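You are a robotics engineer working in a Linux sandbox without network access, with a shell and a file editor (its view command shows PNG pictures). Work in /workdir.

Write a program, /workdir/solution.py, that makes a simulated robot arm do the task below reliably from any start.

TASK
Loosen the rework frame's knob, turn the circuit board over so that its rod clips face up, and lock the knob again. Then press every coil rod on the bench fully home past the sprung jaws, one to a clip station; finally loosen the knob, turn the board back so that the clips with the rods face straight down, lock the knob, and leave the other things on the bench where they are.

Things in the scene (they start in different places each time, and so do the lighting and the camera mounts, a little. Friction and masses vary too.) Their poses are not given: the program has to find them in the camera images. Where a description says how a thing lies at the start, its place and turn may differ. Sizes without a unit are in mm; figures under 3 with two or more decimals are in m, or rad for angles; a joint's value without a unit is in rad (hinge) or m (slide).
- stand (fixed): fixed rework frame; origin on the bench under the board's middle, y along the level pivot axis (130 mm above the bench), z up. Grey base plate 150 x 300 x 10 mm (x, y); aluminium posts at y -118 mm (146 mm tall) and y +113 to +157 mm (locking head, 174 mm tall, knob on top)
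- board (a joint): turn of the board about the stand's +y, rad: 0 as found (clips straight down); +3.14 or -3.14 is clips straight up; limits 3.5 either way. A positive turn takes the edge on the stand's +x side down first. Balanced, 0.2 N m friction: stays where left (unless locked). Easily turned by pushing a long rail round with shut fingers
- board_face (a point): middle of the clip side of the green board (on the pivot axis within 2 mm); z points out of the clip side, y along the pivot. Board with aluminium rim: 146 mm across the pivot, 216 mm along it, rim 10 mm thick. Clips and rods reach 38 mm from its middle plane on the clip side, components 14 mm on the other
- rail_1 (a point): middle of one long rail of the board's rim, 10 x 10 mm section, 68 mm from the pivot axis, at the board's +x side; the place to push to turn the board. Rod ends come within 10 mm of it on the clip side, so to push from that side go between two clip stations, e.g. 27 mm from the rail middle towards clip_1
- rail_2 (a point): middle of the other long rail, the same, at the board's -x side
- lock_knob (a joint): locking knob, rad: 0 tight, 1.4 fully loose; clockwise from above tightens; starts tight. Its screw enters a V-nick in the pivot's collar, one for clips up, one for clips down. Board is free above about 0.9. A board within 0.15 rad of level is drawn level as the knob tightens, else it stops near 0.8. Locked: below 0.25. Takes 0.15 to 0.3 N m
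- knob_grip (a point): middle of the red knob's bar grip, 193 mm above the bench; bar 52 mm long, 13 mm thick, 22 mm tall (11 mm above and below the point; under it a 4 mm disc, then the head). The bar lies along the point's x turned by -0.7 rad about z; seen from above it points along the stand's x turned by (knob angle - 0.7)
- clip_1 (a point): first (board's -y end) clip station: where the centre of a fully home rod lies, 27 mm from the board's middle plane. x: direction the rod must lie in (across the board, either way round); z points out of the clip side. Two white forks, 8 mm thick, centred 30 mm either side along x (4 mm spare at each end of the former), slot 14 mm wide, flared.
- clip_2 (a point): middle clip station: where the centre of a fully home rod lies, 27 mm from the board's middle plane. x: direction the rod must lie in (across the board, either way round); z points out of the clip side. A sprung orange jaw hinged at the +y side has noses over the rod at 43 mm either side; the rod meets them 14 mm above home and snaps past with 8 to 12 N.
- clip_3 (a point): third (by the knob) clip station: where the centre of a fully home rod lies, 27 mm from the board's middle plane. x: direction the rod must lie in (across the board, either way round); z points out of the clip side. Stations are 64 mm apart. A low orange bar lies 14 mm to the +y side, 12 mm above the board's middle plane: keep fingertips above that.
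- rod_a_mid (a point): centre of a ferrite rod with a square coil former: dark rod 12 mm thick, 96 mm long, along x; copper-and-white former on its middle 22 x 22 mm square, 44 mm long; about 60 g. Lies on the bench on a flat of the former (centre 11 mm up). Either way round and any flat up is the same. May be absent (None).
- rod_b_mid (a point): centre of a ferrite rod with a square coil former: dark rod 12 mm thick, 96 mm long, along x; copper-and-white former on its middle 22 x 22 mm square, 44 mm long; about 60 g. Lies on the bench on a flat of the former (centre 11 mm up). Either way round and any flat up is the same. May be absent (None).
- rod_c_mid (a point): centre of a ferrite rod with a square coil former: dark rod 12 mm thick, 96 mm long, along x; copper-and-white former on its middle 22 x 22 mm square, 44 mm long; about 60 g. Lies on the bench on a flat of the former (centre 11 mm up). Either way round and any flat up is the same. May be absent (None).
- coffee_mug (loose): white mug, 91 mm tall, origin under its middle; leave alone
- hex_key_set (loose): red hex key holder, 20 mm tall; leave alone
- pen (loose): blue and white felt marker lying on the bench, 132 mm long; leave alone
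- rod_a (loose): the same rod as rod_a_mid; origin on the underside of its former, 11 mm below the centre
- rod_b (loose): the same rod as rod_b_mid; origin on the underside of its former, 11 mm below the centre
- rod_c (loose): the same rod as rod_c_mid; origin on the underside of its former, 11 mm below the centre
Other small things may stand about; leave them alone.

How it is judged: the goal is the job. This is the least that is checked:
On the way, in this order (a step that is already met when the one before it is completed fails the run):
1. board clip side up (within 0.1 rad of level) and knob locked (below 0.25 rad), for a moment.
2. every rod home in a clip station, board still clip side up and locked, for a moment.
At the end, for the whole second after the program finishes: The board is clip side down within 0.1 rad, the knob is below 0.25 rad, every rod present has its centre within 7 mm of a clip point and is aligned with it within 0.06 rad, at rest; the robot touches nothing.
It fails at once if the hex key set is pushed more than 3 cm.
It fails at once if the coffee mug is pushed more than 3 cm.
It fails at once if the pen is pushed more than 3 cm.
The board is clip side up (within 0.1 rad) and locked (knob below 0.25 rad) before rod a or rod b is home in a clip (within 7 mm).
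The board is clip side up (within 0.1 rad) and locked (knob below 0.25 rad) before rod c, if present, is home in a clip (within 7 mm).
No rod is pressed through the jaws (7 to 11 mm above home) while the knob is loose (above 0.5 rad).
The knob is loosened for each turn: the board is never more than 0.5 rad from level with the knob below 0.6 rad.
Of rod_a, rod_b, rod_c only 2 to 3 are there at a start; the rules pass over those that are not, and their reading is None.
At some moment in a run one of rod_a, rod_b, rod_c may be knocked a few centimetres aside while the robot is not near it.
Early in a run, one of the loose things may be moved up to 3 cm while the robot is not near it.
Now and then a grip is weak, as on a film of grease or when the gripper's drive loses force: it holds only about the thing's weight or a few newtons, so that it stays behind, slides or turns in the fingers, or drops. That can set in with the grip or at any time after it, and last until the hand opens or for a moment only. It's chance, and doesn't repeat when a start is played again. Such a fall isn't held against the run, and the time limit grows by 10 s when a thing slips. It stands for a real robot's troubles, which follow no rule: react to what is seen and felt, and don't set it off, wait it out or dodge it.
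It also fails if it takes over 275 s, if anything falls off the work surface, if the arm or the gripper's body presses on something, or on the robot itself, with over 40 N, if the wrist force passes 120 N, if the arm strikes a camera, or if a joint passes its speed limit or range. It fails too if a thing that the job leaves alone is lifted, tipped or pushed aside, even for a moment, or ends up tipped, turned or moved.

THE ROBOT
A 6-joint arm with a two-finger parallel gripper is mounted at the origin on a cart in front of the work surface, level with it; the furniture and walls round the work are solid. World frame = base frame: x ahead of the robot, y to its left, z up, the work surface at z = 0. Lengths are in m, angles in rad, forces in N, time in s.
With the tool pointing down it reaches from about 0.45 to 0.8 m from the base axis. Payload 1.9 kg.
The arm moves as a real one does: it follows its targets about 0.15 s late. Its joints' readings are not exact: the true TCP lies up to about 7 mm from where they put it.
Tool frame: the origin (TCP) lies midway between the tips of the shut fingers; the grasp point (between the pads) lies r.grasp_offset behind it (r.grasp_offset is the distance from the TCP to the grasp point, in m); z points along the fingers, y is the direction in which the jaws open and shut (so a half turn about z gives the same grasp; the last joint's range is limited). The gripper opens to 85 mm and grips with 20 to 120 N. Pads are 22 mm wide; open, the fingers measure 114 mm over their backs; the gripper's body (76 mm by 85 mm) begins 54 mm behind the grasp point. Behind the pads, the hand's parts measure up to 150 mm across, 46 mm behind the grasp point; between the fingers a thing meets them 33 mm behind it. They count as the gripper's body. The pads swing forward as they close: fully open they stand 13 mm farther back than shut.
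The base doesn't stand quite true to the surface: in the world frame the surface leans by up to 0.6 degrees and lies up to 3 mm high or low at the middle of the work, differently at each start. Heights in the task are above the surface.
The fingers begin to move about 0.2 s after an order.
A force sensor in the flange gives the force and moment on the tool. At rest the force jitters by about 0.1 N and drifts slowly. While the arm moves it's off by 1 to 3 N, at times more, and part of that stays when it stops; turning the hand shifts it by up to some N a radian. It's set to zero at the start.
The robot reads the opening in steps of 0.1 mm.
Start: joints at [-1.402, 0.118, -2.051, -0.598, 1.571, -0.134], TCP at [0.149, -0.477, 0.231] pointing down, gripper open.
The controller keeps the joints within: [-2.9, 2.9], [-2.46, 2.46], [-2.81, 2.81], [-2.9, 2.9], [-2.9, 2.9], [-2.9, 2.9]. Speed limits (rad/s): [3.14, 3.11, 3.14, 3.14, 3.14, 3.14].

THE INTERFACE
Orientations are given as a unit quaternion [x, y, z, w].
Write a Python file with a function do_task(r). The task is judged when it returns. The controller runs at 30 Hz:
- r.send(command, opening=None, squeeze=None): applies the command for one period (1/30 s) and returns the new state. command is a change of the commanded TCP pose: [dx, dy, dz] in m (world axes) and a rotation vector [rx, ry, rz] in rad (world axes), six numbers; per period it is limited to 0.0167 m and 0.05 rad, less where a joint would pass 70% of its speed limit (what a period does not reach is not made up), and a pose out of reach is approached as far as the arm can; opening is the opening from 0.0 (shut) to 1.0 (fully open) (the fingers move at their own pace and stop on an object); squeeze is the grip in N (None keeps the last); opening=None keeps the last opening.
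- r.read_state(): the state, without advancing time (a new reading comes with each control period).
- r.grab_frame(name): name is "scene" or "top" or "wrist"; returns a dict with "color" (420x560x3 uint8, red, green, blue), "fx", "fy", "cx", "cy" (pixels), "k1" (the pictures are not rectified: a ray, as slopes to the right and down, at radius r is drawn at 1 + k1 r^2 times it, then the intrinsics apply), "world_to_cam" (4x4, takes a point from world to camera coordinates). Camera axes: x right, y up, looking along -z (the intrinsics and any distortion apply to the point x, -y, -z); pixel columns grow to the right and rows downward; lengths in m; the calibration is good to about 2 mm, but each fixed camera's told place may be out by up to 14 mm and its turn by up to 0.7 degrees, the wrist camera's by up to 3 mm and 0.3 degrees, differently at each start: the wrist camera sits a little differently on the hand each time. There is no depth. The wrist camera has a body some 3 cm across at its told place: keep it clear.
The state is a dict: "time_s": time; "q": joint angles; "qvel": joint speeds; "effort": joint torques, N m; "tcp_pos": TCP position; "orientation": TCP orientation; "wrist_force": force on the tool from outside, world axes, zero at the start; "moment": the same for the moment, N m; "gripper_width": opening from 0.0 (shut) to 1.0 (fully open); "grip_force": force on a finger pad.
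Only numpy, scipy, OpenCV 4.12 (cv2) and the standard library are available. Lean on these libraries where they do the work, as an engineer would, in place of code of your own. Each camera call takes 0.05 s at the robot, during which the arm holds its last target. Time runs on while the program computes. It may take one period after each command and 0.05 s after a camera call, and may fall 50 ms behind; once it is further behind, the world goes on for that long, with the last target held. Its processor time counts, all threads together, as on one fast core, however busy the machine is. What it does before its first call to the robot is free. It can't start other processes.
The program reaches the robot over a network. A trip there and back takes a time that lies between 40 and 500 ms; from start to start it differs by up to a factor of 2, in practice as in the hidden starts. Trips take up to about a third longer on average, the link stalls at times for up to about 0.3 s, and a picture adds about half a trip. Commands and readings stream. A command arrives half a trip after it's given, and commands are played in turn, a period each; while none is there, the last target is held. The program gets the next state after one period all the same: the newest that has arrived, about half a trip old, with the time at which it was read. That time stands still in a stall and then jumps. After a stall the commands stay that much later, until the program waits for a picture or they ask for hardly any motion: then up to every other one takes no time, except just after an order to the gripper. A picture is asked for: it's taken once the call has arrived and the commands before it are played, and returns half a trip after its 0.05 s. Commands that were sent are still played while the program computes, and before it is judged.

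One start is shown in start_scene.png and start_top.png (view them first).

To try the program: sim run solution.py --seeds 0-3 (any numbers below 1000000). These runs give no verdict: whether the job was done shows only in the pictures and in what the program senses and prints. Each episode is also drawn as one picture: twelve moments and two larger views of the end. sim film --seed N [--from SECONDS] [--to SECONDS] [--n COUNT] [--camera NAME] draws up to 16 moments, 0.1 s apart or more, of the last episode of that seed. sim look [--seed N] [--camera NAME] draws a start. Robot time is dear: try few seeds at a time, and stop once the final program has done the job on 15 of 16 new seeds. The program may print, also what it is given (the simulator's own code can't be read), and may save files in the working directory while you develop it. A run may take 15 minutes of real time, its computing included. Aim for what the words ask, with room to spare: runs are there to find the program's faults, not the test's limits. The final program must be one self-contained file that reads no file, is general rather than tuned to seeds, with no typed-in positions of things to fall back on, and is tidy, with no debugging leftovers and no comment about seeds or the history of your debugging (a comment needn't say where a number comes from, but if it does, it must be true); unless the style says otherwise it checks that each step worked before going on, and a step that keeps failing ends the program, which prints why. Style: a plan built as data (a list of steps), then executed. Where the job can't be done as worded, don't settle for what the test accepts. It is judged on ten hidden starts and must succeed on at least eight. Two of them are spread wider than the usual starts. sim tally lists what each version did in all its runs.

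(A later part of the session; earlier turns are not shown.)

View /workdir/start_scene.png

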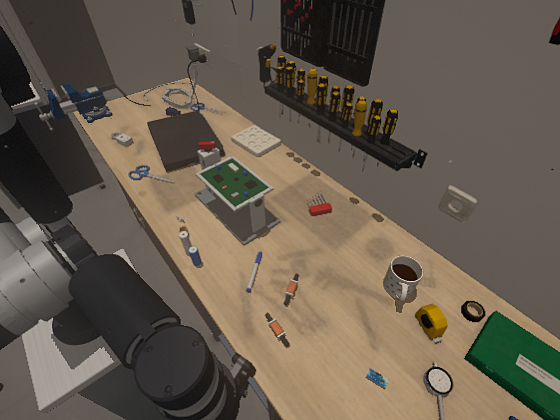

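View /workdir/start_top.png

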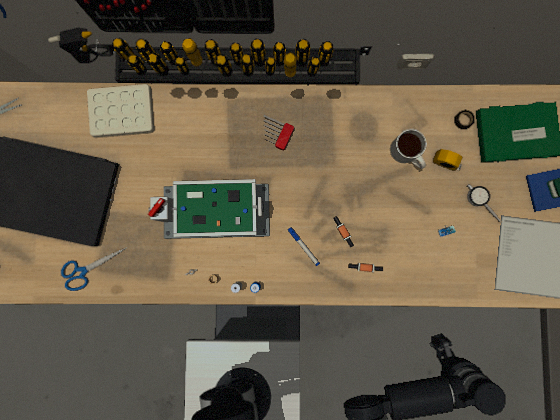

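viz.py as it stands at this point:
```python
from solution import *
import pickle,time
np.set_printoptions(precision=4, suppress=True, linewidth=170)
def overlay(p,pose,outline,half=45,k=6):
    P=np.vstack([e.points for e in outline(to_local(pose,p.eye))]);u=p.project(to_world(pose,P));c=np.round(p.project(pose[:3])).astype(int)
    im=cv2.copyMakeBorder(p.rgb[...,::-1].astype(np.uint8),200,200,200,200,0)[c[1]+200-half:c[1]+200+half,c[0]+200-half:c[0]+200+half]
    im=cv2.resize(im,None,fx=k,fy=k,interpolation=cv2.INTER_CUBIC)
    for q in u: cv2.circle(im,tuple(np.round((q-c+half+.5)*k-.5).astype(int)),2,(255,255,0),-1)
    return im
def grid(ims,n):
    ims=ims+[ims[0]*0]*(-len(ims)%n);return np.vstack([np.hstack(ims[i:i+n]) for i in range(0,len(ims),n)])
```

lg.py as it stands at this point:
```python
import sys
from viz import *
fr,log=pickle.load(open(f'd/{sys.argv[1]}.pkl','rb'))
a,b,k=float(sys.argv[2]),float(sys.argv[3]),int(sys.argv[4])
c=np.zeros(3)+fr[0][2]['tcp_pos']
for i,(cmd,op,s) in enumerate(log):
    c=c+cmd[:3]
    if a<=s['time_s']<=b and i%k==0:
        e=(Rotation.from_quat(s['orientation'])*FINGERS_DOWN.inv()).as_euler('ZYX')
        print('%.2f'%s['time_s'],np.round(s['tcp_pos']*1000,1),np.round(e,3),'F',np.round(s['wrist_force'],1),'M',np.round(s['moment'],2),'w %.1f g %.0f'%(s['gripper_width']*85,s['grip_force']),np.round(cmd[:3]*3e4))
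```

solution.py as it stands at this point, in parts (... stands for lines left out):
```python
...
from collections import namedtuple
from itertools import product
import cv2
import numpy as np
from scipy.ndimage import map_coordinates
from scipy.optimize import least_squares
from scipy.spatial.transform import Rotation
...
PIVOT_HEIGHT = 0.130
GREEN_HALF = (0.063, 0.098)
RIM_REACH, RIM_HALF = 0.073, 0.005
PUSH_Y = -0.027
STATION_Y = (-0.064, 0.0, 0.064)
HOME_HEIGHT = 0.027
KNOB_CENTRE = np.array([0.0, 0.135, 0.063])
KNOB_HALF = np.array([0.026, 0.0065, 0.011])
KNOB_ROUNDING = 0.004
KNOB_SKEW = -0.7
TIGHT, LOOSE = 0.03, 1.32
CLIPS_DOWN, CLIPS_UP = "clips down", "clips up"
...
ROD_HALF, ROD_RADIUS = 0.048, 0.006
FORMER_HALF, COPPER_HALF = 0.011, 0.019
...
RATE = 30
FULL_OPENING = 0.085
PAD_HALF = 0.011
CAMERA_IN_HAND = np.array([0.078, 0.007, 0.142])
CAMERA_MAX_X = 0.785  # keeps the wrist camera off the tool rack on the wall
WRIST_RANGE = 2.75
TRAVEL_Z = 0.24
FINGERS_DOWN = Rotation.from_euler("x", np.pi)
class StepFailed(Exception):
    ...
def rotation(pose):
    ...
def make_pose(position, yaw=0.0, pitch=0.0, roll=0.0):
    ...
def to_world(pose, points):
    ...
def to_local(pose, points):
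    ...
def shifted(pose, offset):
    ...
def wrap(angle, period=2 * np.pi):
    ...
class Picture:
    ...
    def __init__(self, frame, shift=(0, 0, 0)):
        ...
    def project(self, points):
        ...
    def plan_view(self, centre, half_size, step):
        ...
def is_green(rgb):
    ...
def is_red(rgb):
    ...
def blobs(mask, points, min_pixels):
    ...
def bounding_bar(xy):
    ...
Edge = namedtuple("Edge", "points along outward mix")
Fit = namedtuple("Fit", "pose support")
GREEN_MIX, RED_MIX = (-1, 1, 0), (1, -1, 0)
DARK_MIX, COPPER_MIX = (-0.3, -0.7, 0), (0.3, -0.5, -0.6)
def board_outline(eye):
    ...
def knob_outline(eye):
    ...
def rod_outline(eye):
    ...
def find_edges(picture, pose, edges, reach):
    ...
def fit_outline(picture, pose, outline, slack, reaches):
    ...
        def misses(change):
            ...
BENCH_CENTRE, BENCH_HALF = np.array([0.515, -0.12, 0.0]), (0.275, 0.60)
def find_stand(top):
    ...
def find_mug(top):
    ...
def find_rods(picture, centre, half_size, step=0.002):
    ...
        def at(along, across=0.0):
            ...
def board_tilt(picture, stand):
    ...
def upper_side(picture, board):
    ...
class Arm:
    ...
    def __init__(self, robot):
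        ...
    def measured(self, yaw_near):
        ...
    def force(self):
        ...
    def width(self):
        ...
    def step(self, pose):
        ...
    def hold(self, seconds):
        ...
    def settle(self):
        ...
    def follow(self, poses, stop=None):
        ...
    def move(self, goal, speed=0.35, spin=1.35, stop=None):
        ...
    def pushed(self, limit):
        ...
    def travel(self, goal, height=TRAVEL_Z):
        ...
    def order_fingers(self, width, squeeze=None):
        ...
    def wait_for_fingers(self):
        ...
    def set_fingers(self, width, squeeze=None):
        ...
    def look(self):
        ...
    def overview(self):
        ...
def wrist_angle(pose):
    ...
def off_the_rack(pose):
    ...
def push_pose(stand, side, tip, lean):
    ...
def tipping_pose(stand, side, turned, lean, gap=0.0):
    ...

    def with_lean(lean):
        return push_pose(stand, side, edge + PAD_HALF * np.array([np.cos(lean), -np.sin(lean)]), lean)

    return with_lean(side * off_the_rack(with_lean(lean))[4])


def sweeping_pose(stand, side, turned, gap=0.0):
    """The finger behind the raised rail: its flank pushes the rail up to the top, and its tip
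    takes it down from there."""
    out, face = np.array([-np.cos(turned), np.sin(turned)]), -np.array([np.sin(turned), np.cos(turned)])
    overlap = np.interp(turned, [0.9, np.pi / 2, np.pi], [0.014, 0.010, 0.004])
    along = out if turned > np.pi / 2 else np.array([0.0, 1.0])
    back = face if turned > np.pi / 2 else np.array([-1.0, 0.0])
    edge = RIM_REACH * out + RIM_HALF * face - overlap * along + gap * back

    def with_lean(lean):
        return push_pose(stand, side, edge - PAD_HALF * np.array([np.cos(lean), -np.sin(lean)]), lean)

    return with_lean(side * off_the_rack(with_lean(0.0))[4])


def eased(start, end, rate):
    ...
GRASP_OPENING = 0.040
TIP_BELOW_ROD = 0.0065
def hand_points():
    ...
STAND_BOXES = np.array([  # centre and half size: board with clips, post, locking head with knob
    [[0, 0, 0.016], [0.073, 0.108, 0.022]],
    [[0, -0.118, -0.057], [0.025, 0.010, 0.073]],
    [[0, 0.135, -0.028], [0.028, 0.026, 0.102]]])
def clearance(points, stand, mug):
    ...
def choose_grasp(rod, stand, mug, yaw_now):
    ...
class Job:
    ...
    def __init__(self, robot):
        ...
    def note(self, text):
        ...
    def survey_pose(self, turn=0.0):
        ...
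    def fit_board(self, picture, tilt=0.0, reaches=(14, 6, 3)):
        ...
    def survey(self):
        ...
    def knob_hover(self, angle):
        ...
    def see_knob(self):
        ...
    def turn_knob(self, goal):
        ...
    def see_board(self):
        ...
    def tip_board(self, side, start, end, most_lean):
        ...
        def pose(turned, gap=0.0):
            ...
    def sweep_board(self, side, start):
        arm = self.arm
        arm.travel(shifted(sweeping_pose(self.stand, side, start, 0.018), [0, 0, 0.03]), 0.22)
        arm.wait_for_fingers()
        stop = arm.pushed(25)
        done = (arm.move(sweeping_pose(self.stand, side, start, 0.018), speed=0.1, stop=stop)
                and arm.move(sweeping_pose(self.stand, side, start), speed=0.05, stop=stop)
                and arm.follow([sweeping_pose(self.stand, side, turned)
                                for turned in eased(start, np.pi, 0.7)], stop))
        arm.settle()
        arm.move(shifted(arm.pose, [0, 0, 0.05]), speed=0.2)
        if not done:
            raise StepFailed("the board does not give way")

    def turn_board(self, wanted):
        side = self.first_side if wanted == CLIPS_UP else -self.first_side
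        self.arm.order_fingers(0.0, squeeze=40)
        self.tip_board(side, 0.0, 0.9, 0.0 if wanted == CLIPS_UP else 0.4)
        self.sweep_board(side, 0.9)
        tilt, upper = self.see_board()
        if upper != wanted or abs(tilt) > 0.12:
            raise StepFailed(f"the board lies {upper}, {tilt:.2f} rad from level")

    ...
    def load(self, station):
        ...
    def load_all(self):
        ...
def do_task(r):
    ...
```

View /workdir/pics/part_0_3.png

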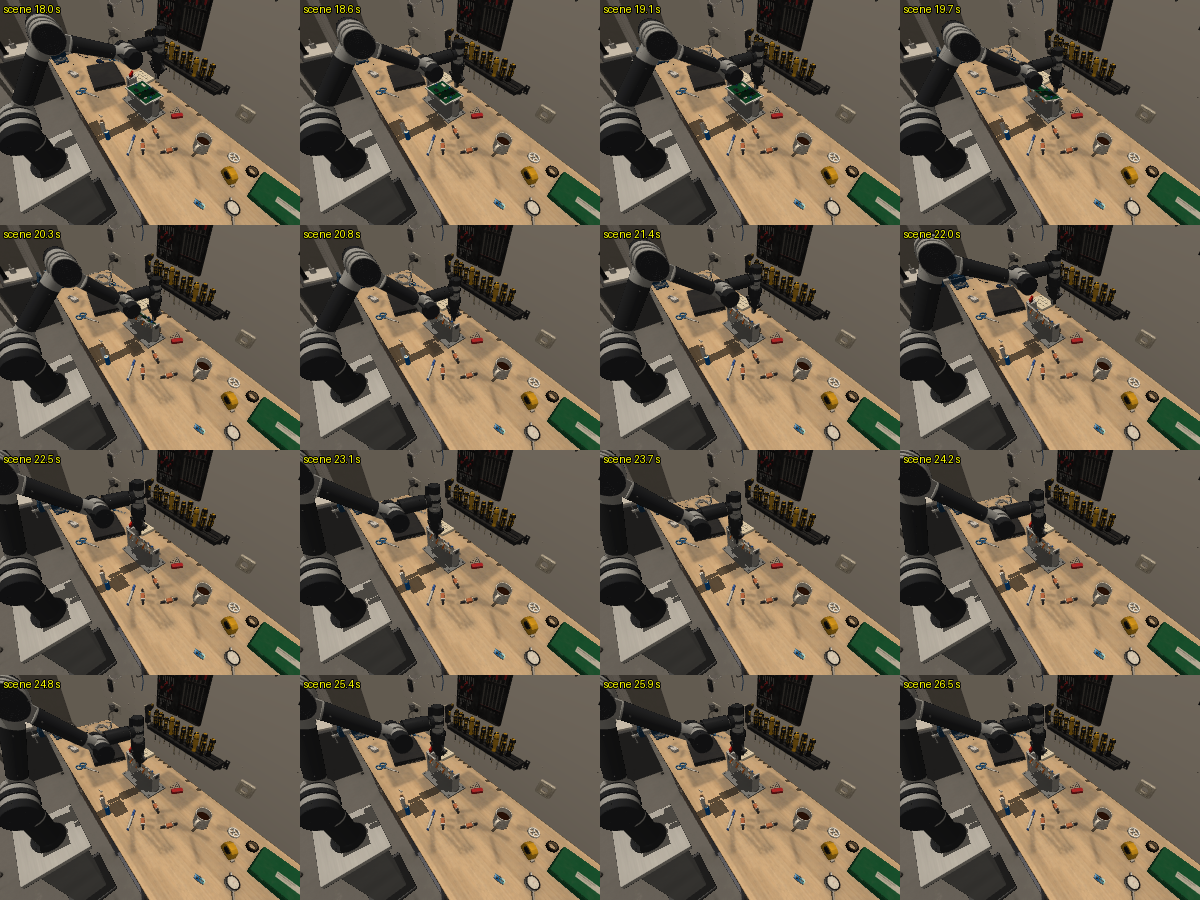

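```bash
cd /workdir; python3 - <<'E'
s=open('solution.py').read()
a=s.index('def sweeping_pose');b=s.index('def eased')
s=s[:a]+'''def sweeping_pose(stand, side, turned):
    """The finger behind the raised rail: its flank pushes the rail up to the top, and its tip
    takes it down from there. The flank slides upwards, so friction helps and cannot jam."""
    out, face = np.array([-np.cos(turned), np.sin(turned)]), -np.array([np.sin(turned), np.cos(turned)])
    overlap = np.interp(turned, [0.6, 1.3, np.pi / 2, np.pi], [0.020, 0.011, 0.010, 0.004])
    along = out if turned > np.pi / 2 else np.array([0.0, 1.0])
    edge = RIM_REACH * out + RIM_HALF * face - overlap * along

    def with_lean(lean):
        return push_pose(stand, side, edge - PAD_HALF * np.array([np.cos(lean), -np.sin(lean)]), lean)

    return with_lean(side * off_the_rack(with_lean(0.0))[4])


'''+s[b:]
a=s.index('        arm.travel(shifted(sweeping_pose');b=s.index('                and arm.follow([sweeping')
s=s[:a]+'''        start -= 0.3
        behind = sweeping_pose(self.stand, side, start)
        arm.travel(shifted(behind, [0, 0, 0.04]), 0.22)
        arm.wait_for_fingers()
        stop = arm.pushed(25)
        done = (arm.move(behind, speed=0.1, stop=stop)
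'''+s[b:]
s=s.replace("self.tip_board(side, 0.0, 0.9,","self.tip_board(side, 0.0, 0.95,").replace("self.sweep_board(side, 0.9)","self.sweep_board(side, 0.95)")
open('solution.py','w').write(s)
E
cat solution.py wrap.py > dev.py; time sim run dev.py --seeds 3
```

```text
seed 3: ran (121.2 s, 0.16 s of it while the program computed)
  peaks (forces smoothed over 0.04 s; joint_speed as a share of its limit): {'wrist_N': 73.08, 'joint_speed': 0.64}
  printed:
       0.0 s  stand [0.6184 0.0528 0.13   0.0512 0.     0.    ] mug [ 0.679 -0.398] rods [array([ 0.546 , -0.17  ,  0.011 ,  1.3963,  0.    ,  0.    ]), array([ 0.526 , -0.314 ,  0.011 ,  2.7053,  0.    ,  0.    ]), array([ 0.426 , -0.21  ,  0.011 ,  1.0472,  0.    ,  0.    ])]
       3.6 s  board Fit(pose=array([ 0.62  ,  0.0587,  0.1336,  0.0374, -0.0208,  0.0003]), support=np.float64(1.0))
       6.8 s  board Fit(pose=array([ 0.6211,  0.0576,  0.1337,  0.0374, -0.0163, -0.003 ]), support=np.float64(1.0))
       9.0 s  board Fit(pose=array([ 0.62  ,  0.0577,  0.1337,  0.0375, -0.0166, -0.0008]), support=np.float64(1.0))
       9.0 s  calib [0.6205 0.0582 0.0005 0.0005] [ 0.  0. -0.  0. -0. -0.]
      10.5 s  knob [-0.0019  0.1354  0.063 ] 0.022 1.00
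      16.2 s  knob [-0.0018  0.1354  0.063 ] 1.317 1.00
      30.2 s  board Fit(pose=array([ 0.6205,  0.0579,  0.134 ,  0.0377, -0.0384,  0.0002]), support=np.float64(1.0))
      30.2 s  tilt -0.07999999999999874 clips up
      31.7 s  knob [-0.0018  0.1354  0.063 ] 1.317 1.00
      37.2 s  knob [-0.0019  0.1355  0.063 ] 0.034 1.00
      40.8 s  near [array([ 0.406 , -0.148 ,  0.011 ,  0.7854,  0.    ,  0.    ])]
      40.8 s  rod Fit(pose=array([ 0.4056, -0.1443,  0.0082,  0.8017,  0.    ,  0.    ]), support=np.float64(0.6346153846153846))
      42.1 s  rod Fit(pose=array([ 0.4057, -0.1441,  0.0092,  0.8052,  0.    ,  0.    ]), support=np.float64(0.6923076923076923))
      43.0 s  grasp [ 0.4057 -0.1441  0.0027  0.8052  0.      0.    ] False
      43.7 s  width 0.020613992974238878
      47.9 s  board Fit(pose=array([ 0.6202,  0.0585,  0.1339,  0.0363, -0.0361,  0.001 ]), support=np.float64(0.7638888888888888))
      47.9 s  held [-0.0001 -0.0007  0.0024] [0.0878 0.0363 0.    ] 0.6346153846153846
      51.5 s  pressed [0.0033 0.0008 0.0071] [-7.2371 -5.2229 19.2983]
      53.1 s  seated [0.0027 0.0647 0.0262] [-0.0019  0.0244 -0.001 ] 0.5769230769230769
      57.0 s  near [array([ 0.526 , -0.306 ,  0.011 ,  2.7925,  0.    ,  0.    ])]
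      57.0 s  rod Fit(pose=array([ 0.5262, -0.3064,  0.0087,  2.7563,  0.    ,  0.    ]), support=np.float64(0.7307692307692307))
      58.1 s  rod Fit(pose=array([ 0.526 , -0.3063,  0.0092,  2.7559,  0.    ,  0.    ]), support=np.float64(0.7307692307692307))
      58.9 s  grasp [ 0.526  -0.3063  0.0027 -0.3857  0.      0.    ] True
      59.6 s  width 0.020465690866510535
      63.8 s  board Fit(pose=array([0.6204, 0.0582, 0.1338, 0.0371, 0.0232, 0.0025]), support=np.float64(0.8263888888888888))
      63.8 s  held [ 0.0002 -0.0002  0.0088] [ 0.0033 -0.0381  0.    ] 0.8461538461538461
      68.4 s  pressed [ 0.0011  0.0003 -0.0038] [-3.9791 -0.345  12.3026]
      70.3 s  seated [ 0.0021 -0.0002  0.0265] [ 0.0082 -0.0686 -0.0025] 0.6346153846153846
      73.8 s  near [array([ 0.544, -0.168,  0.011,  1.309,  0.   ,  0.   ])]
      73.8 s  rod Fit(pose=array([ 0.5471, -0.1648,  0.0107,  1.2999,  0.    ,  0.    ]), support=np.float64(0.6730769230769231))
      77.2 s  rod Fit(pose=array([ 0.5468, -0.1639,  0.0111,  1.3006,  0.    ,  0.    ]), support=np.float64(0.6346153846153846))
      78.0 s  grasp [ 0.5468 -0.1639  0.0046 -1.841   0.      0.    ] True
      78.6 s  width 0.020465690866510535
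      83.0 s  board Fit(pose=array([ 0.6207,  0.0581,  0.1334,  0.0375, -0.011 ,  0.0016]), support=np.float64(0.6041666666666666))
      83.0 s  held [-0.0003 -0.0001  0.0073] [ 0.0025 -0.0216  0.    ] 0.8269230769230769
      87.9 s  pressed [ 0.0023  0.     -0.002 ] [-6.0796  0.1477 19.5325]
      89.8 s  seated [ 0.0025 -0.0641  0.0267] [ 0.008  -0.0286 -0.0016] 0.6153846153846154
      91.8 s  board Fit(pose=array([ 0.6206,  0.0578,  0.1339,  0.0378, -0.0091,  0.0012]), support=np.float64(1.0))
      91.8 s  tilt -0.0399999999999987 clips up
      93.3 s  knob [-0.002   0.1354  0.063 ] 0.037 1.00
      98.8 s  knob [-0.0018  0.1354  0.063 ] 1.319 1.00
     112.8 s  board Fit(pose=array([0.6206, 0.0578, 0.1339, 0.0371, 0.0221, 0.0028]), support=np.float64(1.0))
     112.8 s  tilt 1.3322676295501878e-15 clips down
     114.2 s  knob [-0.0018  0.1354  0.063 ] 1.319 1.00
     119.8 s  knob [-0.002   0.1355  0.063 ] 0.034 1.00
    KEY 0.4357_282.5
seed 3 drawn, picture: /workdir/pics/film_3_3.png
1 run

real	10m40.556s
user	0m0.151s
sys	0m0.056s
```

View /workdir/pics/film_3_3.png

```bash
cd /workdir; cat > fr.py <<'E'
import sys
from viz import *
fr,log=pickle.load(open(f'd/{sys.argv[1]}.pkl','rb'))
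a,b=float(sys.argv[2]),float(sys.argv[3])
ims=[]
for i,(n,f,s) in enumerate(fr):
    if a<=s['time_s']<=b:
        im=f['color'][...,::-1].copy();cv2.putText(im,'%d %.1f'%(i,s['time_s']),(5,20),0,.7,(0,255,255),2);ims.append(im)
cv2.imwrite('m.png',grid(ims,3))
E
python3 fr.py 0.4357_282.5 30 71; python3 lg.py 0.4357_282.5 42 52.5 4;  python3 lg.py 0.4357_282.5 64.5 69 4
```

View /workdir/m.png

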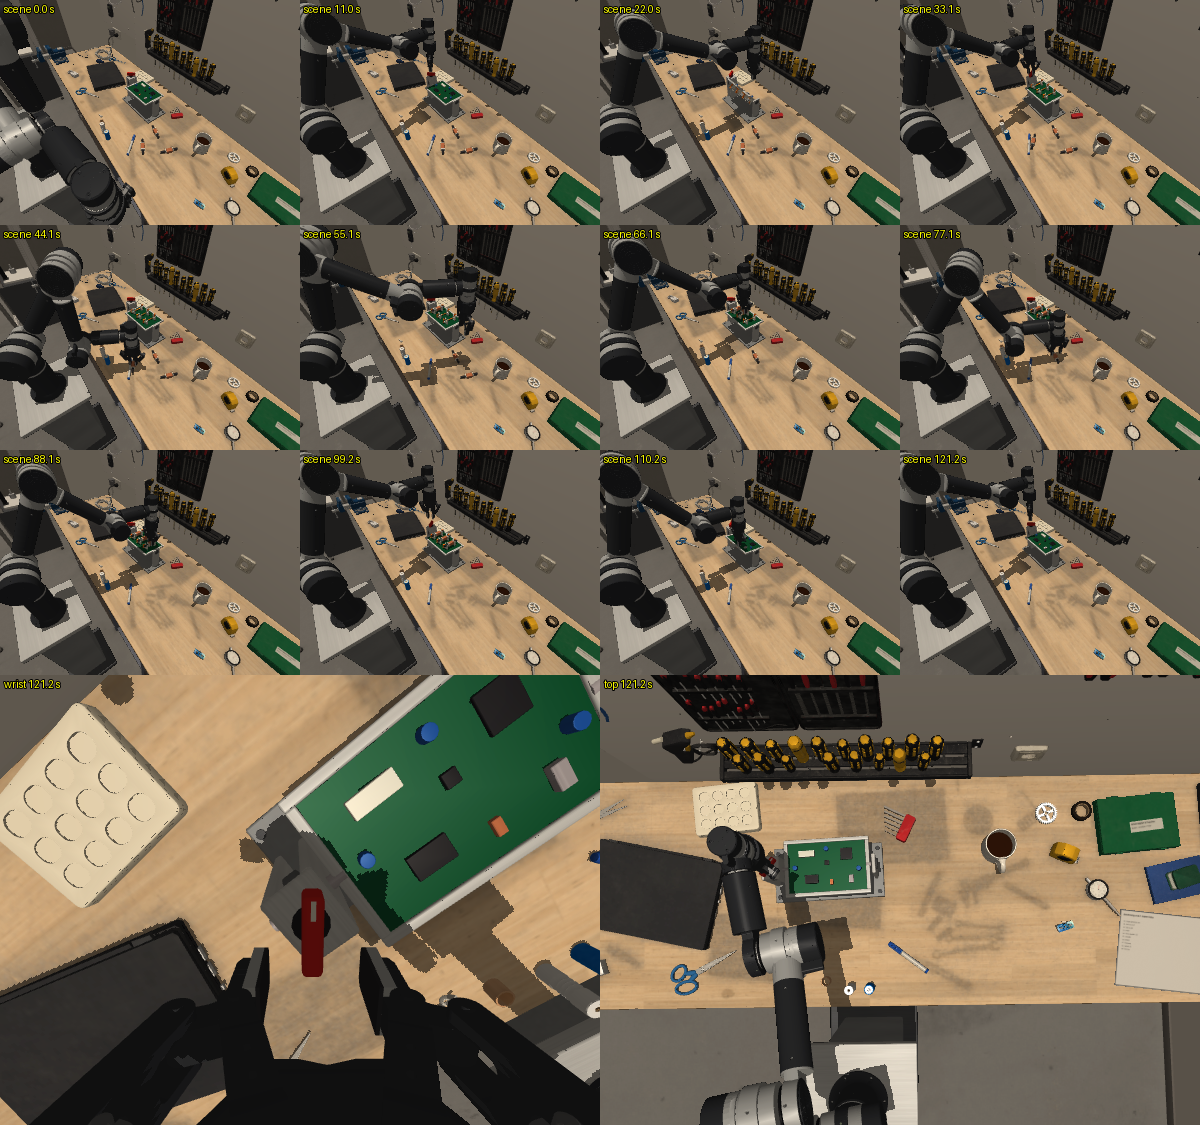

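```text
42.23 [ 405.3 -144.5   36.3] [0.802 0.001 0.001] F [-2.2 -1.4 -0.5] M [-0.02  0.03 -0.  ] w 40.0 g 0 [  0.   1. -48.]
42.37 [ 405.6 -144.5   34.7] [ 0.802  0.    -0.   ] F [-2.5 -0.7  0.6] M [-0.01  0.01  0.01] w 40.0 g 0 [  0.   1. -48.]
42.49 [ 405.  -144.1   29. ] [0.802 0.001 0.002] F [-2.5 -1.  -0. ] M [-0.    0.02  0.  ] w 40.0 g 0 [  0.   1. -48.]
42.62 [ 404.1 -143.5   21.8] [0.802 0.002 0.004] F [-3.2 -0.4 -0. ] M [-0.    0.02  0.  ] w 40.0 g 0 [  0.   1. -48.]
42.75 [ 403.6 -143.    15.7] [0.803 0.002 0.005] F [-2.3 -0.7 -0.1] M [-0.    0.03  0.  ] w 40.0 g 0 [  0.   1. -48.]
42.89 [ 405.1 -143.7   10. ] [0.803 0.001 0.001] F [-13.6   2.8  41.4] M [1.42 2.85 0.17] w 40.0 g 21 [  0.   0. -16.]
43.02 [ 409.8 -146.2   10. ] [ 0.804 -0.005 -0.019] F [-14.5   3.1  75.2] M [2.04 3.37 0.11] w 40.0 g 38 [-4.  3. 55.]
43.16 [ 410.  -146.2   10.6] [ 0.804 -0.005 -0.017] F [ 0.8 -2.4 29.5] M [ 0.18 -0.19 -0.04] w 40.0 g 15 [0. 0. 0.]
43.29 [ 408.8 -145.5   10.8] [ 0.804 -0.003 -0.011] F [-1.6  0.1 14.5] M [ 0.44  0.13 -0.02] w 39.4 g 7 [0. 0. 0.]
43.43 [ 409.3 -145.4   12.2] [ 0.805 -0.003 -0.013] F [-3.4 -0.4 33.7] M [ 0.55  0.54 -0.01] w 20.8 g 64 [0. 0. 0.]
43.56 [ 409.3 -145.4   12.2] [ 0.805 -0.003 -0.013] F [-3.6  0.4 30.5] M [ 0.63  0.55 -0.04] w 20.6 g 62 [0. 0. 0.]
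43.69 [ 409.3 -145.4   12.2] [ 0.805 -0.003 -0.013] F [-3.6  0.5 30.4] M [ 0.62  0.55 -0.04] w 20.6 g 62 [0. 0. 0.]
43.83 [ 409.3 -145.4   12.2] [ 0.805 -0.003 -0.013] F [-2.4 -0.6 24.7] M [0.38 0.23 0.  ] w 20.6 g 63 [ 0.  0. 86.]
43.97 [ 407.2 -144.3   13.1] [ 0.805 -0.    -0.003] F [-1.8 -2.  -1.1] M [-0.02  0.    0.  ] w 20.5 g 56 [  0.   0. 107.]
44.10 [ 406.  -143.6   23.2] [0.805 0.001 0.001] F [-2.2 -0.4 -1.5] M [0.   0.02 0.01] w 20.5 g 56 [  0.   0. 107.]
44.23 [ 406.7 -144.    37.9] [ 0.805  0.001 -0.001] F [-2.3 -1.  -1.2] M [-0.02  0.02  0.01] w 20.5 g 56 [ 0.  0. 64.]
44.36 [ 406.6 -144.    50.7] [ 0.805  0.    -0.002] F [-1.6 -0.8 -0.7] M [-0.01  0.03 -0.  ] w 20.5 g 56 [0. 0. 0.]
44.49 [ 406.3 -143.8   58. ] [ 0.805  0.    -0.002] F [-2.  -0.5 -0.7] M [-0.01  0.03  0.  ] w 20.5 g 56 [0. 0. 0.]
44.63 [ 405.5 -143.4   58.6] [0.805 0.001 0.001] F [-1.9 -0.5 -1.2] M [-0.01  0.03  0.01] w 20.5 g 56 [0. 0. 0.]
44.77 [ 405.3 -143.3   58.9] [0.805 0.001 0.002] F [-2.  -0.7 -1. ] M [-0.01  0.01  0.  ] w 20.5 g 56 [0. 0. 0.]
45.03 [ 405.3 -143.3   59.6] [0.804 0.001 0.001] F [-2.3 -0.4 -1. ] M [-0.    0.03  0.01] w 20.5 g 56 [ 0.  0. 46.]
45.17 [ 404.7 -143.    60. ] [0.804 0.002 0.003] F [-2.  -0.7 -1.7] M [-0.02  0.01  0.01] w 20.5 g 56 [  0.   0. 139.]
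45.31 [ 402.3 -141.7   67.4] [0.804 0.004 0.01 ] F [-1.8 -1.2 -0.9] M [-0.01  0.02  0.01] w 20.5 g 56 [  0.   0. 232.]
45.44 [ 401.6 -141.3   87.1] [0.804 0.004 0.013] F [-1.8 -0.5 -1.3] M [-0.02  0.02  0.  ] w 20.5 g 56 [  0.   0. 301.]
45.57 [ 402.3 -141.6  117.3] [0.804 0.004 0.012] F [-2.5 -1.7 -0.8] M [-0.02  0.02  0.  ] w 20.5 g 56 [  0.   0. 208.]
45.70 [ 403.8 -142.5  154.3] [0.804 0.002 0.005] F [-2.1 -1.6  0.4] M [-0.02  0.01  0.  ] w 20.5 g 56 [  0.   0. 116.]
45.83 [ 404.1 -142.6  181.2] [0.804 0.001 0.001] F [-1.9 -0.8 -0.2] M [-0.01  0.02  0.01] w 20.5 g 56 [ 0.  0. 23.]
45.97 [ 403.9 -142.5  195.3] [0.804 0.001 0.001] F [-2.3 -0.5 -0.7] M [-0.01  0.03 -0.  ] w 20.5 g 56 [61. 76.  0.]
46.11 [ 406.4 -139.9  199.2] [0.789 0.001 0.002] F [-3.6 -0.8 -1.7] M [-0.07  0.07  0.  ] w 20.5 g 56 [122. 152.   0.]
46.24 [ 416.2 -128.2  200.7] [ 0.753  0.001 -0.   ] F [-3.3 -0.8 -0.1] M [-0.06  0.05  0.01] w 20.5 g 56 [182. 228.   0.]
46.38 [ 433.8 -106.6  200.7] [0.688 0.001 0.   ] F [-2.2 -0.5  0.2] M [-0.06  0.06  0.  ] w 20.5 g 56 [213. 265.   0.]
46.51 [458.9 -76.  200.8] [ 0.599  0.001 -0.   ] F [-3.7 -1.3 -1.2] M [-0.02  0.04  0.01] w 20.5 g 56 [213. 265.   0.]
46.64 [486.8 -41.5 200.8] [ 0.5    0.001 -0.   ] F [-4.1 -0.7 -0.8] M [-0.01  0.02 -0.  ] w 20.5 g 56 [213. 265.   0.]
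46.77 [515.2  -6.3 200.8] [ 0.399  0.001 -0.   ] F [-2.8  0.4  0.7] M [-0.01  0.02  0.  ] w 20.5 g 56 [213. 265.   0.]
46.90 [541.9  26.8 200.9] [ 0.303  0.001 -0.001] F [-1.9 -0.  -0.9] M [ 0.01  0.03 -0.01] w 20.5 g 56 [182. 228.   0.]
47.03 [569.8  61.4 200.9] [ 0.204  0.    -0.001] F [-1.1  0.2 -0.9] M [ 0.03 -0.01 -0.01] w 20.5 g 56 [122. 152.   0.]
47.16 [591.5  88.7 200.7] [ 0.128  0.    -0.001] F [ 0.1  0.1 -1.4] M [ 0.05 -0.02 -0.01] w 20.5 g 56 [61. 76.  0.]
47.30 [607.8 109.6 200.5] [ 0.069 -0.    -0.001] F [-2.3  0.5 -0.8] M [ 0.05 -0.02 -0.01] w 20.5 g 56 [ 0.  0. -8.]
47.44 [615.2 119.1 200.3] [ 0.043 -0.    -0.001] F [-1.4  0.9 -0.8] M [ 0.04 -0.01 -0.  ] w 20.5 g 56 [0. 0. 0.]
47.58 [616.7 120.8 199.7] [ 0.037 -0.    -0.001] F [-1.7 -0.3 -1.2] M [ 0.01  0.01 -0.  ] w 20.5 g 56 [0. 0. 0.]
47.71 [617.1 121.2 199.6] [ 0.036 -0.    -0.   ] F [-1.7 -0.1 -0.4] M [-0.    0.02 -0.01] w 20.5 g 56 [0. 0. 0.]
48.06 [617.5 122.  199.2] [ 0.036 -0.     0.001] F [-1.6 -0.2 -0.8] M [ 0.    0.01 -0.  ] w 20.5 g 56 [ -1.   1. -43.]
48.19 [617.4 122.2 197.9] [0.037 0.002 0.001] F [-1.7  0.  -1. ] M [ 0.    0.04 -0.  ] w 20.5 g 56 [ -1.   1. -43.]
48.33 [618.7 122.5 194.3] [ 0.037 -0.002  0.001] F [-1.4  0.7 -0.3] M [0.   0.   0.01] w 20.5 g 56 [ -1.   1. -43.]
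48.46 [617.7 122.6 187.2] [0.037 0.001 0.001] F [-1.6  0.8 -0.9] M [ 0.    0.02 -0.01] w 20.5 g 56 [ -0.   1. -21.]
48.59 [617.4 122.8 181.5] [0.037 0.001 0.001] F [-1.6  0.1 -0.7] M [ 0.01 -0.   -0.01] w 20.5 g 56 [0. 0. 0.]
48.73 [617.2 122.9 179.3] [0.037 0.001 0.001] F [-1.9 -0.3 -0.1] M [-0.02 -0.   -0.01] w 20.5 g 56 [0. 0. 0.]
49.00 [617.4 122.9 179.4] [0.037 0.    0.001] F [-1.5 -0.1 -0.3] M [-0.   -0.01 -0.  ] w 20.5 g 56 [0. 0. 0.]
49.12 [617.4 122.9 179.4] [ 0.037 -0.     0.001] F [-1.5  0.1 -0.2] M [-0.01 -0.    0.  ] w 20.5 g 56 [ -0.  -0. -15.]
49.26 [617.5 122.9 179. ] [ 0.037 -0.001  0.001] F [-1.7 -0.1  0.5] M [-0.03 -0.   -0.01] w 20.5 g 56 [ -0.  -0. -15.]
49.39 [617.6 122.9 177.4] [ 0.037 -0.001  0.001] F [-1.8 -0.6  3.3] M [-0.17 -0.01 -0.04] w 20.5 g 56 [ -0.  -0. -15.]
49.53 [617.9 122.9 175.7] [ 0.037 -0.002  0.001] F [-1.1 -1.5  4.8] M [-0.28 -0.28 -0.07] w 20.5 g 55 [ -0.  -0. -15.]
49.66 [618.2 122.9 174.3] [ 0.037 -0.004  0.001] F [-0.7 -0.9  9.1] M [-0.09 -0.37 -0.18] w 20.5 g 55 [ -0.  -0. -15.]
49.79 [619.  123.1 173.6] [ 0.036 -0.007  0.001] F [-1.1  1.6 12.9] M [ 0.35 -0.26 -0.3 ] w 20.3 g 55 [ -0.  -0. -15.]
49.93 [619.7 123.2 172.7] [ 0.036 -0.01   0.001] F [-0.  -6.5  6.3] M [-1.17 -0.5  -0.08] w 20.0 g 59 [ -0.  -0. -15.]
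50.06 [616.6 122.8 166.2] [0.036 0.002 0.   ] F [-1.8 -4.5 -1.4] M [-0.83 -0.12 -0.21] w 20.0 g 58 [ -0.  -0. -15.]
50.19 [616.2 122.8 163.3] [ 0.036  0.004 -0.   ] F [-1.8 -3.9 -2.5] M [-0.76  0.13 -0.18] w 20.0 g 58 [ -0.  -0. -15.]
50.33 [616.7 122.8 162.2] [0.036 0.002 0.   ] F [-3.3 -4.   0.6] M [-0.81  0.53 -0.18] w 20.0 g 58 [ -0.  -0. -15.]
50.46 [617.6 122.9 161.9] [ 0.036 -0.002  0.   ] F [-5.6 -4.6  8.4] M [-0.88  1.12 -0.16] w 20.0 g 59 [-0. -0. -5.]
50.59 [618.5 123.  161.7] [ 0.036 -0.006  0.001] F [-7.5 -4.6 14.2] M [-0.96  1.5  -0.17] w 20.0 g 60 [ 0.  0. -6.]
50.73 [619.  123.  161.7] [ 0.036 -0.008  0.001] F [-8.3 -4.8 16.7] M [-0.99  1.65 -0.16] w 20.0 g 60 [ 0.  0. -6.]
50.86 [619.4 123.  161.6] [ 0.036 -0.01   0.001] F [-9.  -4.6 19.2] M [-1.01  1.78 -0.17] w 20.0 g 61 [ 0.  0. -6.]
50.99 [619.8 123.1 161.5] [ 0.036 -0.011  0.001] F [-9.2 -4.8 21.7] M [-1.03  1.87 -0.16] w 20.0 g 61 [ 0.  0. -6.]
51.13 [620.2 123.1 161.5] [ 0.036 -0.013  0.001] F [-10.5  -5.2  25.3] M [-1.07  2.13 -0.17] w 20.0 g 61 [21.  5. 46.]
51.26 [620.4 123.1 161.6] [ 0.036 -0.014  0.001] F [-8.1 -5.3 20.2] M [-1.05  1.68 -0.18] w 20.0 g 61 [0. 0. 0.]
51.40 [620.4 123.1 161.6] [ 0.036 -0.014  0.001] F [-8.8 -5.1 19. ] M [-1.06  1.78 -0.17] w 20.0 g 61 [0. 0. 0.]
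51.53 [620.5 123.1 161.6] [ 0.036 -0.014  0.001] F [-9.  -5.2 18.7] M [-1.07  1.8  -0.18] w 20.0 g 61 [0. 0. 0.]
51.66 [620.4 123.1 161.6] [ 0.036 -0.014  0.001] F [-9.1 -5.  19. ] M [-1.07  1.81 -0.17] w 20.0 g 61 [0. 0. 0.]
51.80 [620.3 123.3 161.2] [ 0.036 -0.013  0.001] F [-1.4  0.5 -0.7] M [0.03 0.04 0.01] w 30.1 g 0 [0. 0. 0.]
51.93 [620.3 123.2 161.3] [ 0.036 -0.013  0.001] F [-1.4 -0.1 -0.2] M [-0.    0.02  0.  ] w 31.0 g 0 [-8. -2. 94.]
52.07 [617.3 123.  161. ] [ 0.036 -0.002  0.001] F [-1.9  0.1 -1.9] M [ 0.01  0.02 -0.  ] w 31.0 g 0 [-10.  -3. 118.]
52.19 [616.6 122.9 174. ] [0.036 0.002 0.   ] F [-1.6 -0.4 -0.3] M [ 0.01  0.02 -0.  ] w 31.0 g 0 [-2. -1. 24.]
52.33 [616.9 123.  188.8] [ 0.036 -0.     0.   ] F [-1.7  0.7  0.8] M [ 0.01  0.01 -0.  ] w 31.0 g 0 [0. 0. 0.]
52.47 [616.7 122.9 192.8] [0.036 0.001 0.   ] F [-1.8  0.  -0.3] M [0.01 0.02 0.  ] w 32.3 g 0 [0. 0. 0.]
64.63 [621.1  58.6 179.2] [ 0.038  0.    -0.   ] F [-1.2  0.1 -0.4] M [0.01 0.01 0.  ] w 20.5 g 63 [0. 0. 0.]
64.90 [621.1  58.6 179.2] [ 0.038  0.    -0.   ] F [-1.6  0.1 -0.5] M [ 0.01  0.01 -0.  ] w 20.5 g 63 [ -0.  -0. -10.]
65.03 [621.1  58.6 179.1] [ 0.038 -0.    -0.   ] F [-1.7  0.1 -0.5] M [ 0.01  0.02 -0.01] w 20.5 g 63 [ -0.  -0. -15.]
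65.17 [621.1  58.5 177.7] [ 0.038 -0.001 -0.001] F [-1.8 -0.2 -0.4] M [ 0.    0.01 -0.  ] w 20.5 g 63 [ -0.  -0. -15.]
65.26 [621.   58.5 176.1] [ 0.038  0.    -0.001] F [-2.  -0.1 -1. ] M [ 0.    0.02 -0.  ] w 20.5 g 63 [ -0.  -0. -15.]
65.43 [620.9  58.5 173.6] [ 0.038  0.    -0.001] F [-1.8  0.  -1.3] M [ 0.01  0.01 -0.  ] w 20.5 g 63 [ -0.  -0. -15.]
65.56 [621.   58.5 172.3] [ 0.038  0.    -0.001] F [-1.4  0.1 -1. ] M [0.01 0.01 0.  ] w 20.5 g 63 [ -0.  -0. -15.]
65.69 [620.9  58.5 170.4] [ 0.038  0.    -0.001] F [-0.6  0.3 -0.7] M [-0.  0. -0.] w 20.5 g 63 [ -0.  -0. -15.]
65.83 [620.8  58.5 168.3] [ 0.038  0.    -0.001] F [-1.   0.2 -0.6] M [ 0.01  0.01 -0.  ] w 20.5 g 63 [ -0.  -0. -15.]
65.97 [620.8  58.5 166.3] [ 0.038  0.    -0.001] F [-1.1  0.1 -0.5] M [ 0.01  0.02 -0.  ] w 20.5 g 63 [ -0.  -0. -15.]
66.08 [621.   58.4 164.9] [ 0.038 -0.    -0.001] F [-2.2 -3.3  2.5] M [-0.63  0.26  0.15] w 20.5 g 64 [ -0.  -0. -15.]
66.22 [621.3  58.3 163.5] [ 0.038 -0.002 -0.002] F [-1.9 -4.1  2.6] M [-0.82  0.05  0.19] w 20.5 g 64 [ -0.  -0. -15.]
66.36 [620.7  58.3 160.5] [ 0.038  0.001 -0.002] F [-1.  -3.1  0.2] M [-0.74 -0.04  0.18] w 20.5 g 63 [ 0.  0. -2.]
66.50 [620.5  58.3 158.3] [ 0.038  0.001 -0.002] F [-1.2 -3.4  0.3] M [-0.74 -0.07 -0.07] w 20.5 g 63 [ 0.  0. -6.]
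66.62 [620.6  58.3 157.6] [ 0.038  0.001 -0.002] F [-1.8 -4.   1. ] M [-0.74 -0.03 -0.16] w 20.5 g 63 [ 0.  0. -6.]
66.77 [620.6  58.3 156.9] [ 0.038  0.001 -0.002] F [-1.7 -3.9  0.3] M [-0.73 -0.06 -0.18] w 20.5 g 63 [ 0.  0. -6.]
66.89 [620.6  58.3 156.1] [ 0.038  0.001 -0.002] F [-1.4 -3.6 -0.4] M [-0.71 -0.06 -0.16] w 20.5 g 63 [ 0.  0. -6.]
67.03 [620.5  58.5 155.2] [ 0.038  0.001 -0.001] F [-1.1 -3.4 -0.5] M [-0.7  -0.05 -0.16] w 20.5 g 63 [ 0.  0. -6.]
67.16 [620.5  58.5 154.3] [ 0.038  0.001 -0.001] F [-1.4 -3.7 -1.1] M [-0.68 -0.02 -0.15] w 20.5 g 63 [ 0.  0. -6.]
67.29 [620.5  58.6 153.6] [ 0.038  0.001 -0.   ] F [-1.4 -3.5 -0.9] M [-0.65 -0.01 -0.14] w 20.5 g 63 [ 0.  0. -6.]
67.42 [620.5  58.6 152.8] [ 0.038  0.001 -0.   ] F [-1.5 -3.3 -1.7] M [-0.63  0.01 -0.14] w 20.5 g 63 [ 0.  0. -6.]
67.46 [620.5  58.6 152.6] [ 0.038  0.001 -0.   ] F [-1.2 -3.5 -1.9] M [-0.6   0.03 -0.15] w 20.5 g 63 [ 0.  0. -6.]
67.70 [620.7  58.2 151.7] [0.037 0.001 0.   ] F [-2.5 -2.7 -0.2] M [-0.52  0.38 -0.12] w 20.5 g 63 [ 0.  0. -6.]
67.83 [620.7  58.2 151.6] [0.037 0.    0.   ] F [-3.1 -2.6  0.5] M [-0.53  0.44 -0.11] w 20.5 g 63 [ 0.  0. -6.]
67.95 [621.   58.2 151.5] [ 0.037 -0.001 -0.   ] F [-4.  -2.6  3.5] M [-0.54  0.72 -0.12] w 20.5 g 64 [ 0.  0. -6.]
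68.09 [621.2  58.3 151.1] [ 0.037 -0.002  0.   ] F [-4.3 -0.7  6.5] M [-0.18  0.79 -0.02] w 20.5 g 64 [ 0.  0. -2.]
68.23 [621.6  58.5 150.8] [ 0.037 -0.003  0.001] F [-4.7  0.4  8.7] M [-0.08  0.87  0.01] w 20.5 g 64 [0. 0. 0.]
68.36 [621.8  58.5 150.5] [ 0.037 -0.004  0.001] F [-5.1  0.2 10.8] M [-0.04  0.97  0.  ] w 20.5 g 65 [0. 0. 0.]
68.49 [622.1  58.5 150.5] [ 0.037 -0.005  0.001] F [-5.8 -0.  12.1] M [-0.03  1.12  0.  ] w 20.6 g 65 [0. 0. 0.]
68.62 [622.1  58.5 150.5] [ 0.037 -0.005  0.001] F [-6.   0.1 12.2] M [-0.03  1.18  0.  ] w 20.6 g 65 [0. 0. 0.]
68.77 [621.5  58.5 149.2] [ 0.037 -0.003  0.001] F [-1.6  0.2  0. ] M [ 0.    0.01 -0.01] w 30.4 g 0 [0. 0. 0.]
68.89 [620.9  58.5 148. ] [ 0.037 -0.001  0.001] F [-1.7 -0.1 -0.1] M [ 0.    0.01 -0.01] w 31.0 g 0 [ 0.  0. 92.]
```

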